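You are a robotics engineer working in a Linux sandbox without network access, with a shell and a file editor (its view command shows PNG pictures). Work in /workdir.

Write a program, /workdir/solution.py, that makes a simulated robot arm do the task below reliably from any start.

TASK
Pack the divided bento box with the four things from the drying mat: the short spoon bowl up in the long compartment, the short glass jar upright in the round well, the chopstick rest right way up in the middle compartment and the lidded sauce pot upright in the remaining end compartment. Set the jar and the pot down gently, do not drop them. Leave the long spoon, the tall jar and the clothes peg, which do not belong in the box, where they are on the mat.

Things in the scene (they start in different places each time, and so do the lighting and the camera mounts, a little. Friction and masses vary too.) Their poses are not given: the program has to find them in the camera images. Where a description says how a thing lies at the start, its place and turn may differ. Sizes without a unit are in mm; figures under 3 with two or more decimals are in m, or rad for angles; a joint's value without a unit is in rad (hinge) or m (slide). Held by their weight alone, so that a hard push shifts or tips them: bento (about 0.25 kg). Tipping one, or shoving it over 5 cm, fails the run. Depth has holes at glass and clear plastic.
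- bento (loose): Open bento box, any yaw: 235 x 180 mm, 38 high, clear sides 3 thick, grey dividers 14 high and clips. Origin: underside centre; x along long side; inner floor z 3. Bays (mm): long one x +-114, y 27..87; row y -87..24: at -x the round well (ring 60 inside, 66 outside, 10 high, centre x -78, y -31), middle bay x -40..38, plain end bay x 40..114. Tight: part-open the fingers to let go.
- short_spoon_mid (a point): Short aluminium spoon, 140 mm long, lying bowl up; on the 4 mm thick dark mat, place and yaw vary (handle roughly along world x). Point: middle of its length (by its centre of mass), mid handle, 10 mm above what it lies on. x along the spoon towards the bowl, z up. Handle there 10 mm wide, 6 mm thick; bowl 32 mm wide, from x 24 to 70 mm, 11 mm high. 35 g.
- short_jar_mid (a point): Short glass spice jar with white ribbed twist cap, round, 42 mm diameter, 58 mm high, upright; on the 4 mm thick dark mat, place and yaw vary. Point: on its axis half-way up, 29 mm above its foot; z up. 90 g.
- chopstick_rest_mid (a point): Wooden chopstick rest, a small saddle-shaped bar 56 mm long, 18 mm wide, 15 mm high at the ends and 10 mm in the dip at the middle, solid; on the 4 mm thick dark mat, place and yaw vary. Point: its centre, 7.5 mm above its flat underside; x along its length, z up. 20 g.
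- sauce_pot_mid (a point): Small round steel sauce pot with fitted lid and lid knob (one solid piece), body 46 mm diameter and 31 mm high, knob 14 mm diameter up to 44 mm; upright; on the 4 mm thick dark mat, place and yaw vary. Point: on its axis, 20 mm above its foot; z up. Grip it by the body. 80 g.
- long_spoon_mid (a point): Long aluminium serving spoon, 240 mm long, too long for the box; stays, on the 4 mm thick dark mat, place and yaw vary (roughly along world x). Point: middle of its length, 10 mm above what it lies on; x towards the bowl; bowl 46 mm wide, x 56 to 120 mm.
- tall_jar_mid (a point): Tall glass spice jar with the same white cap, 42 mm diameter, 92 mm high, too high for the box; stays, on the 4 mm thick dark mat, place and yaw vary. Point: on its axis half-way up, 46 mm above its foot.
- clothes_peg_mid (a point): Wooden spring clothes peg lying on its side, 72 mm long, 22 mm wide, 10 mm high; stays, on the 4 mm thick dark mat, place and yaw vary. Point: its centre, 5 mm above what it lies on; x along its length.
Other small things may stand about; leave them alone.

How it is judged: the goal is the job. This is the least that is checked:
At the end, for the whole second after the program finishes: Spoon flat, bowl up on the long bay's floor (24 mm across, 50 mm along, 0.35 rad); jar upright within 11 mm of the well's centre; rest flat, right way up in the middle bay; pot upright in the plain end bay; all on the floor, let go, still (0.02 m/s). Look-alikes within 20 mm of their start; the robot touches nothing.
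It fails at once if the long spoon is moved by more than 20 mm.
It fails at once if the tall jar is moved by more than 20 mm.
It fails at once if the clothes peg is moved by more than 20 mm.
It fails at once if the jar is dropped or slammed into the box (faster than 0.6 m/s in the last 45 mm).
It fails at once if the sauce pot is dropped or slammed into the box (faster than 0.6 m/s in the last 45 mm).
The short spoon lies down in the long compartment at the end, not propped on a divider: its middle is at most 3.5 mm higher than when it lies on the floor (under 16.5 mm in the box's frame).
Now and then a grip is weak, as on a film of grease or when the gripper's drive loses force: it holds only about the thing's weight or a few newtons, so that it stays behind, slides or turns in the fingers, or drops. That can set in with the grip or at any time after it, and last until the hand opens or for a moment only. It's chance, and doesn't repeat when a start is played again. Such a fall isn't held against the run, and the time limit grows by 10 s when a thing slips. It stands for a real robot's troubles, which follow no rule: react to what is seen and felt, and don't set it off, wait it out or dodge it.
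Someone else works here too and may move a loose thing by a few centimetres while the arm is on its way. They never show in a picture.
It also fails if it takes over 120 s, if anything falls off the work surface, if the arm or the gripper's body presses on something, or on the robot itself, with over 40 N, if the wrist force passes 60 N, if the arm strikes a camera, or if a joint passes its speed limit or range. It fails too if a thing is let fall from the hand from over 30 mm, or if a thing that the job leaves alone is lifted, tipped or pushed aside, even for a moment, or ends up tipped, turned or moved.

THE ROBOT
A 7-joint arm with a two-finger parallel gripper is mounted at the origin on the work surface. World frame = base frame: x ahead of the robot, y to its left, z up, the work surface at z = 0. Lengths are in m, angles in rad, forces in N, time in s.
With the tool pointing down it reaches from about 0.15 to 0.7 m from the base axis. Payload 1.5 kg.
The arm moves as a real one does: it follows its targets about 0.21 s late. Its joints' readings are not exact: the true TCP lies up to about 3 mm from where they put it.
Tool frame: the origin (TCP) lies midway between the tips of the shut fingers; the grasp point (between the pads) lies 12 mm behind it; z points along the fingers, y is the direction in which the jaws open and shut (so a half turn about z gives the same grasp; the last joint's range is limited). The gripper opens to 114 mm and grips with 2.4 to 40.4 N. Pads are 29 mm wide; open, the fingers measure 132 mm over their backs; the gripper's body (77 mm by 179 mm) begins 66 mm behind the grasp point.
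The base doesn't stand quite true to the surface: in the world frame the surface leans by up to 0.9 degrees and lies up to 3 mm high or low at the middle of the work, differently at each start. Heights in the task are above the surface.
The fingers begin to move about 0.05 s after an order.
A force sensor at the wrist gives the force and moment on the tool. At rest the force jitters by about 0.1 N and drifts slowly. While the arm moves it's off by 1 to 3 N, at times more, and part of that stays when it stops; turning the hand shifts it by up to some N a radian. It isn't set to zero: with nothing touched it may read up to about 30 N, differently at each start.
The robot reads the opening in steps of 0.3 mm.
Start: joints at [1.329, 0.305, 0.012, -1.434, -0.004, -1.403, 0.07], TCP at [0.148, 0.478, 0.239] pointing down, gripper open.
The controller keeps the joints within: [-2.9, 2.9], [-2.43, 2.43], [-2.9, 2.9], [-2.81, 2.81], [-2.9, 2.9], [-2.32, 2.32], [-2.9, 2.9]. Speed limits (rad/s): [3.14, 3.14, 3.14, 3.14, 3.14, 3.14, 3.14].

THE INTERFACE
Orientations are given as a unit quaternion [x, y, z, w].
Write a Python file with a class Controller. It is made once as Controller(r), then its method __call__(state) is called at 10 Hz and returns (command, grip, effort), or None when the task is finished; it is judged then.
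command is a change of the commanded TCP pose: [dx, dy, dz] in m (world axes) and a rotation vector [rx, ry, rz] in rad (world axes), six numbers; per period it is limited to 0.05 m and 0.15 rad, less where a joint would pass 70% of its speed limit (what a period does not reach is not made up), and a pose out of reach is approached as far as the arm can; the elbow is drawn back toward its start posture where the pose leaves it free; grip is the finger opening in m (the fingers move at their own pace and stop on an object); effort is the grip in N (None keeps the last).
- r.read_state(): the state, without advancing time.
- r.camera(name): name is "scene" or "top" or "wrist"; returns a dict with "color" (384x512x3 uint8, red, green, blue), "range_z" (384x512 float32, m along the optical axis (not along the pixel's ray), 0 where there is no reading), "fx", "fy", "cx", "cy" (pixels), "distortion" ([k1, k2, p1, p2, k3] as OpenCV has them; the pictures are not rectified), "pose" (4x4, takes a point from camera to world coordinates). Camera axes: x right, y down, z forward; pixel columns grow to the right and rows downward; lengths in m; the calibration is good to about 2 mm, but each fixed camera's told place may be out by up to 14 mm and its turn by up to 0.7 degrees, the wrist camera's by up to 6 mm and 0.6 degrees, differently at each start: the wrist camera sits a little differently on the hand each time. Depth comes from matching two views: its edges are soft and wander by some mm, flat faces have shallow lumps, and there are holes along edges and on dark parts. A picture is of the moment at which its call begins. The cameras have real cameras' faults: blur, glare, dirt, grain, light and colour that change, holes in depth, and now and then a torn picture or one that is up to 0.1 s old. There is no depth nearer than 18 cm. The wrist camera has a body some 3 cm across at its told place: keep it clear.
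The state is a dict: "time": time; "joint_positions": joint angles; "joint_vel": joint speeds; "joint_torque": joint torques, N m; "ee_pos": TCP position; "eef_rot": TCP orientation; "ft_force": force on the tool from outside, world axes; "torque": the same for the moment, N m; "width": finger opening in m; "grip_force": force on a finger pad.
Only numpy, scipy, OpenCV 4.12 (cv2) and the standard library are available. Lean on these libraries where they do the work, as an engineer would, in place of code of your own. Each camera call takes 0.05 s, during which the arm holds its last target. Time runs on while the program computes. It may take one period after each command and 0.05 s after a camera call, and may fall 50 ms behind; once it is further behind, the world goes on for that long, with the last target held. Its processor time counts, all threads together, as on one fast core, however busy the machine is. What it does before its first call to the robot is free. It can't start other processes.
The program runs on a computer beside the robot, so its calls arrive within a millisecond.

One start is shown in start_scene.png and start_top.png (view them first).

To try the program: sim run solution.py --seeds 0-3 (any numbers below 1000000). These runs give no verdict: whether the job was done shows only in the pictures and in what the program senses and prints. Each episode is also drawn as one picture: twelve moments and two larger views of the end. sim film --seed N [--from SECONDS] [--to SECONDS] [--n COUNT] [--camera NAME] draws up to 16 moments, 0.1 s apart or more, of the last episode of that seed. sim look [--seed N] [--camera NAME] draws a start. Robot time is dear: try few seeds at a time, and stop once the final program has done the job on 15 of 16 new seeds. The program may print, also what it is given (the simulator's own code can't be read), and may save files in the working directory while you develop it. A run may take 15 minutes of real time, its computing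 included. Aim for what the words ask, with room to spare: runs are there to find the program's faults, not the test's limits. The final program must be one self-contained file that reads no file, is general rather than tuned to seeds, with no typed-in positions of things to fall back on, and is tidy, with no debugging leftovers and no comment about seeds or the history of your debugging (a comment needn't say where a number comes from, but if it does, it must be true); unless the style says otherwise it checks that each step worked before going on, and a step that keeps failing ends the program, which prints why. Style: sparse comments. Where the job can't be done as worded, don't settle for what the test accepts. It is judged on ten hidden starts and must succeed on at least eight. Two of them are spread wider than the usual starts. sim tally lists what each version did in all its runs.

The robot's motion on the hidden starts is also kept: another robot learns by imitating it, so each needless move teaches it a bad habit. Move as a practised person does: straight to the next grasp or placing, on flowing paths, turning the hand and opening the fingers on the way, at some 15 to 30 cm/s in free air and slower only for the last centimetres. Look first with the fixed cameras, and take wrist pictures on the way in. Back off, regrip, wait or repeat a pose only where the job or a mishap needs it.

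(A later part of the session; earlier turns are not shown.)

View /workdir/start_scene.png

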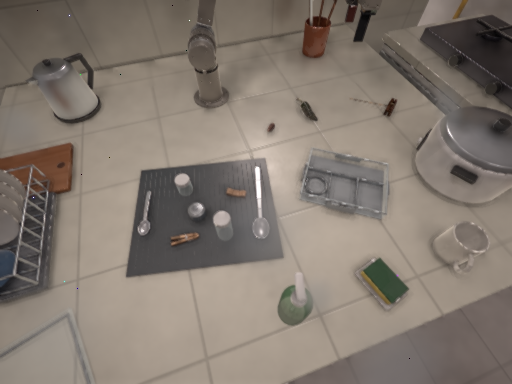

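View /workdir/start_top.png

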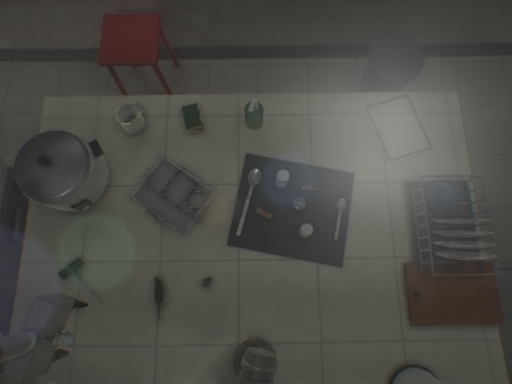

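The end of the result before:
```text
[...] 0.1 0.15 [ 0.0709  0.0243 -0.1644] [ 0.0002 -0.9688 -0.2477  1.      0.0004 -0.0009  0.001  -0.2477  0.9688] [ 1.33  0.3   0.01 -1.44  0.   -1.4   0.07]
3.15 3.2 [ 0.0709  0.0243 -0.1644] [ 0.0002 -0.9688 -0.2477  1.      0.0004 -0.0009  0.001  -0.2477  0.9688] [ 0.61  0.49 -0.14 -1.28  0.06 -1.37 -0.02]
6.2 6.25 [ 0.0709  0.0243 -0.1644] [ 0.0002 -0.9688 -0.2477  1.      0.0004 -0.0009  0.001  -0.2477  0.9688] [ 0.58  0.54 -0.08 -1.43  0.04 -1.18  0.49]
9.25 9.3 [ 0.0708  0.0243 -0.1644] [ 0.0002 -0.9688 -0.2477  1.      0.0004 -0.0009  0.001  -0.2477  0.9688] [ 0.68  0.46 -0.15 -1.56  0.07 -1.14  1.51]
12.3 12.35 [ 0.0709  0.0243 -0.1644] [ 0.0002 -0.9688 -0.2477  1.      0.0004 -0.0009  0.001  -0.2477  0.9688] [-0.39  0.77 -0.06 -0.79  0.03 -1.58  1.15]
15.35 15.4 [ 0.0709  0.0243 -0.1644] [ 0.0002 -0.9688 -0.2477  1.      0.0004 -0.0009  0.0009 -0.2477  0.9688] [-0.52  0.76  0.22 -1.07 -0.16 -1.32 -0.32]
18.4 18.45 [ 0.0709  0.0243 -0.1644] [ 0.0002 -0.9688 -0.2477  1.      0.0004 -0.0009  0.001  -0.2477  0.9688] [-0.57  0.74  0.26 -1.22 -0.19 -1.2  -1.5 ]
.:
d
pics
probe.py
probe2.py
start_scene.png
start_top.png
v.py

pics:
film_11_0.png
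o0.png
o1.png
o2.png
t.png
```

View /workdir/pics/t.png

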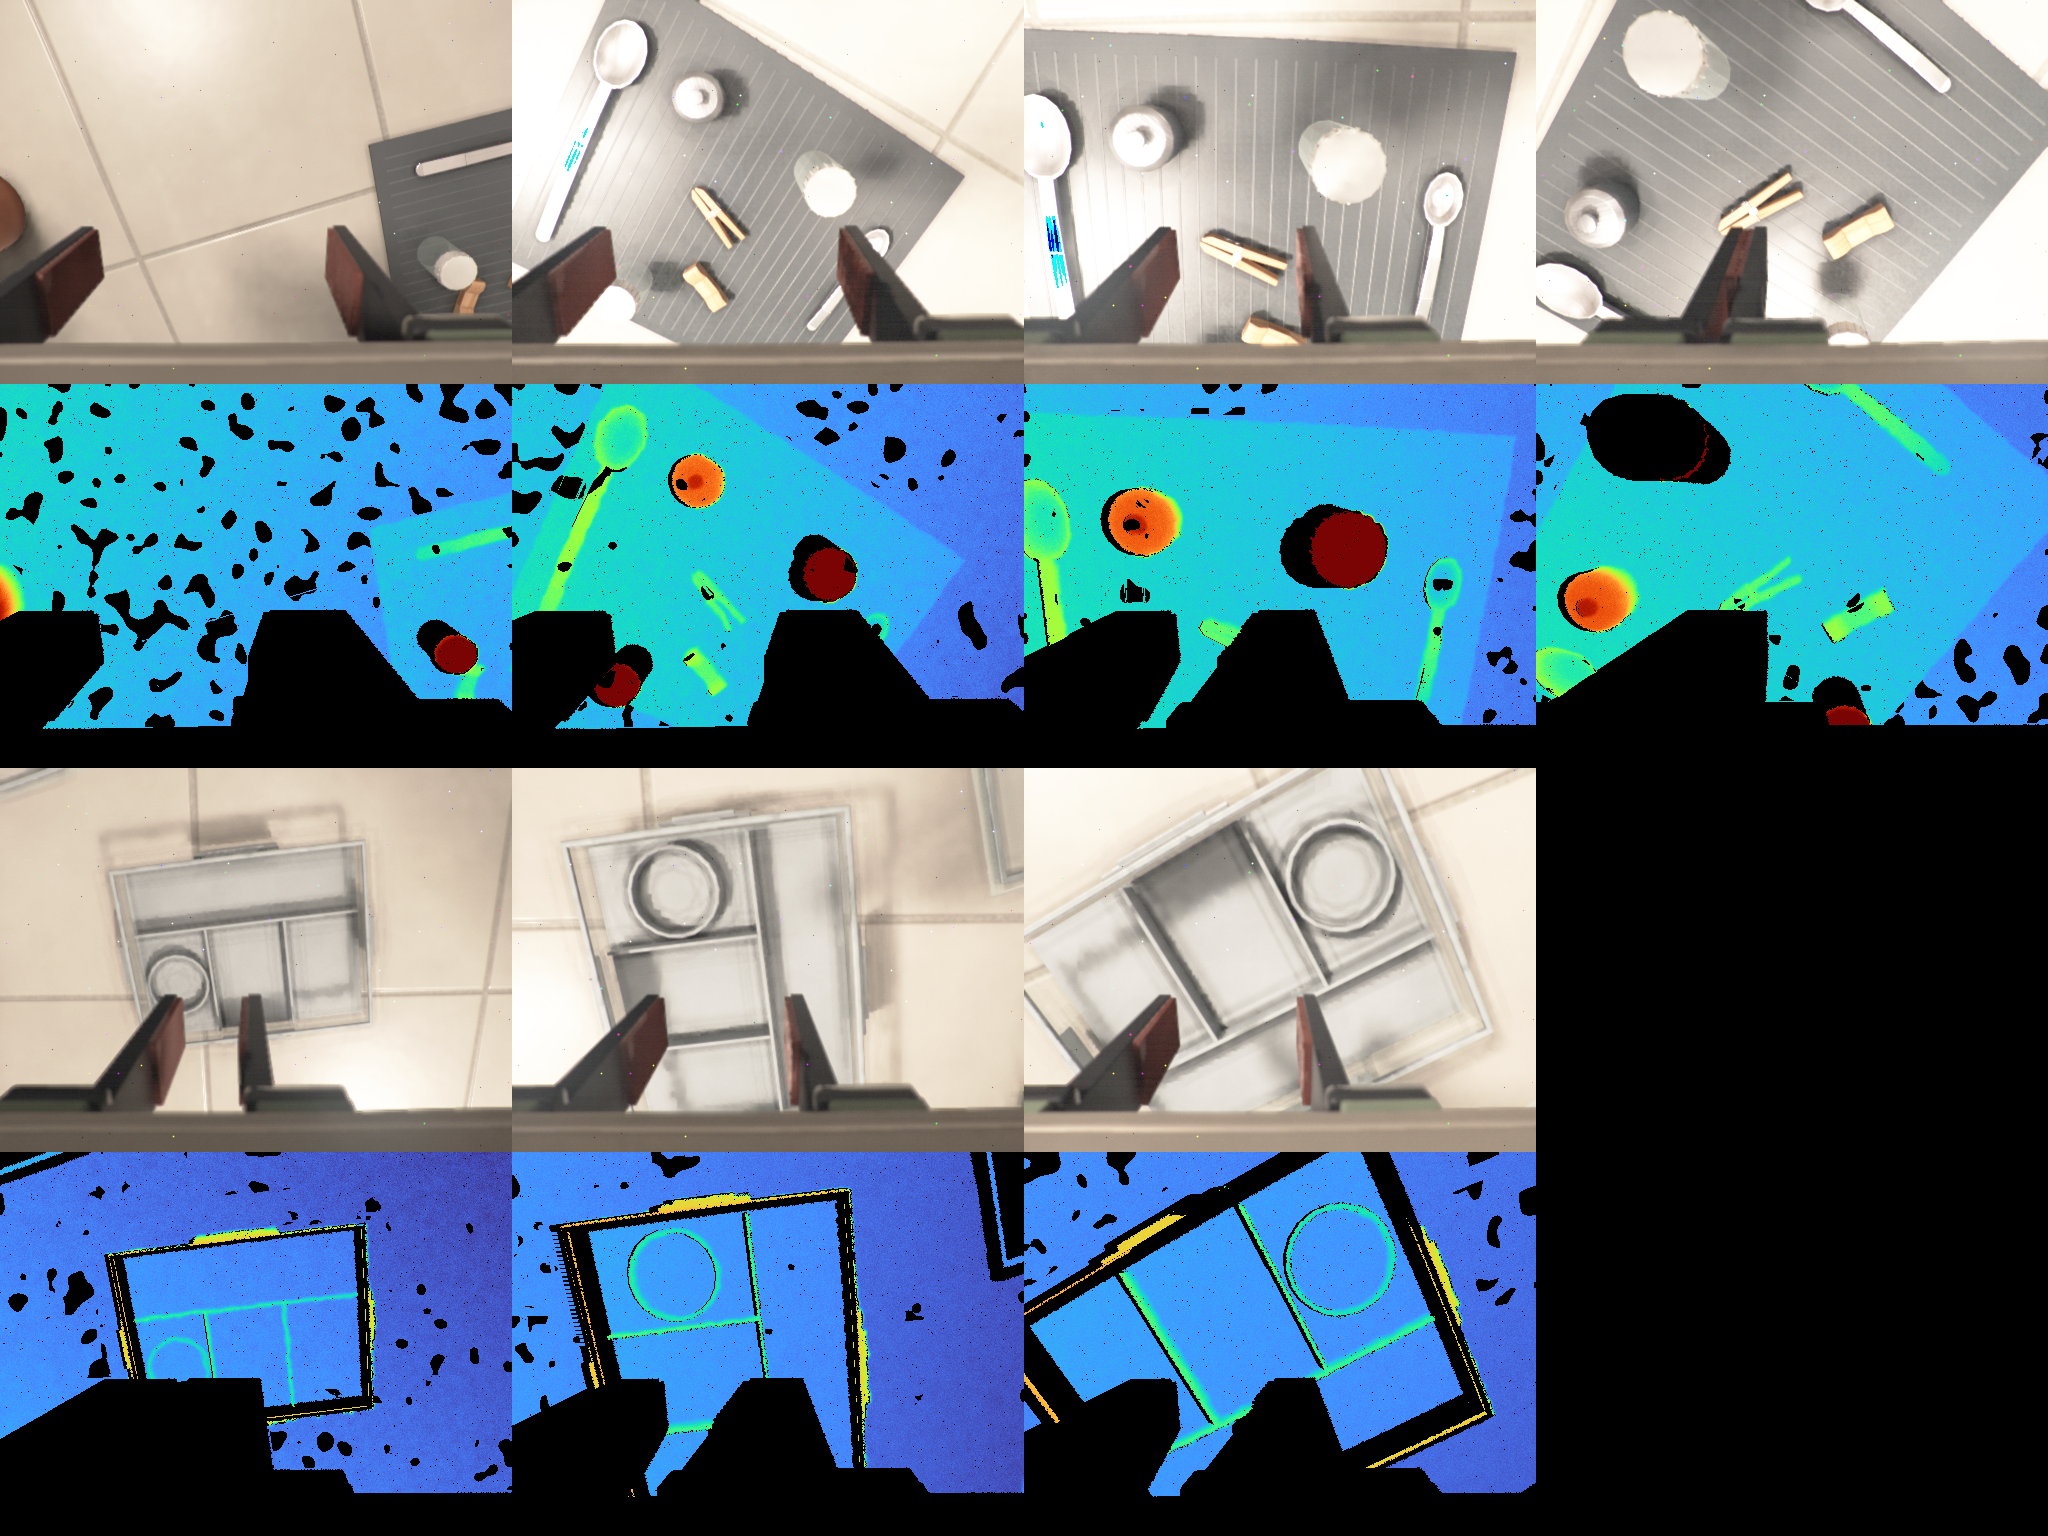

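View /workdir/pics/film_11_0.png

```bash
cd /workdir; python3 - <<'E'
import pickle,cv2,numpy as np
from scipy.spatial.transform import Rotation as R
ims=[]
for i in range(10):
    d=pickle.load(open(f'd/s{i}.pkl','rb'));c=d['wrist'];st=d['st']
    im=cv2.resize(c['color'][200:384,:,::-1],None,fx=2,fy=2,interpolation=cv2.INTER_CUBIC)
    Rm=R.from_quat(st['eef_rot']).as_matrix();T=c['pose']
    K=np.array([[c['fx'],0,c['cx']],[0,c['fy'],c['cy']],[0,0,1]])
    w=st['width']/2
    P=np.array([[x,y,z] for x in(-.0145,.0145) for y in (-w,w) for z in (0,-.024)])@Rm.T+st['ee_pos']
    Q=(P-T[:3,3])@T[:3,:3]
    uv=cv2.projectPoints(Q,np.zeros(3),np.zeros(3),K,c['distortion'])[0][:,0]
    for u,v in uv: cv2.circle(im,(int(u*2+.5),int((v-200)*2+.5)),2,(0,255,0),-1)
    ims.append(im)
    print(Rm.T@(T[:3,3]-st['ee_pos']),R.from_matrix(Rm.T@T[:3,:3]).as_euler('xyz',degrees=True),st['ee_pos'])
cv2.imwrite('pics/t.png',np.vstack([np.hstack(ims[i:i+2]) for i in range(0,10,2)]))
E
```

View /workdir/pics/t.png

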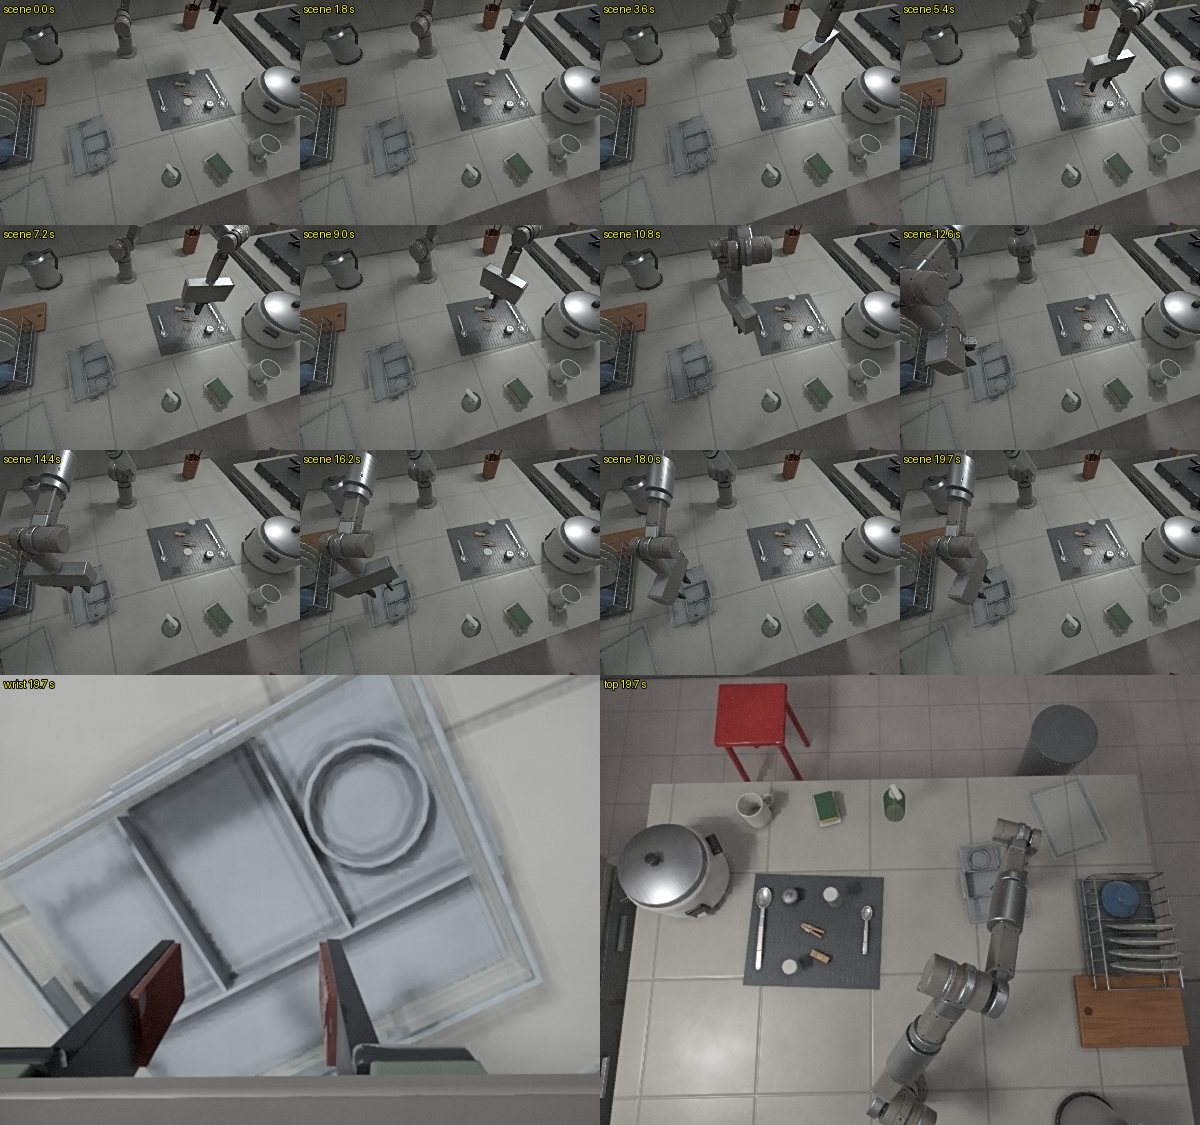

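```text
[ 0.07085718  0.02433463 -0.16441934] [-1.43367302e+01 -5.43632725e-02  8.99879623e+01] [0.14383446 0.477899   0.23646408]
[ 0.07085224  0.02428055 -0.16439276] [-1.43406014e+01 -6.61250046e-02  8.99899818e+01] [0.14369952 0.47796112 0.23646782]
[ 0.07084635  0.02433868 -0.1643981 ] [-1.43418196e+01 -5.40843007e-02  8.99902255e+01] [0.14527209 0.47652039 0.23645839]
[ 0.07087525  0.02428517 -0.16439504] [-1.43356104e+01 -6.31467163e-02  8.99873704e+01] [0.14628854 0.477132   0.23650841]
[ 0.07086454  0.02432723 -0.16441283] [-1.43372236e+01 -5.43677174e-02  8.99906475e+01] [0.14364498 0.47697745 0.23645245]
[ 0.07084467  0.02442086 -0.16440647] [-1.43410247e+01 -4.50710189e-02  8.99936905e+01] [0.14365921 0.47795473 0.23647244]
[ 0.07084282  0.02483797 -0.16444749] [-1.43338748e+01 -5.51544783e-02  9.00393236e+01] [0.14534759 0.47841321 0.23823096]
[ 0.07086245  0.02424964 -0.16440959] [-1.43353335e+01 -6.94475812e-02  8.99889339e+01] [0.14374018 0.47791751 0.23647111]
[ 0.07086918  0.02387107 -0.16437611] [-1.43408684e+01 -7.84315101e-02  8.99506724e+01] [0.14406793 0.47785406 0.23648404]
[ 0.07087057  0.02418215 -0.16438751] [-1.43380583e+01 -6.24558826e-02  8.99762905e+01] [0.14431669 0.47962993 0.2382659 ]
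```

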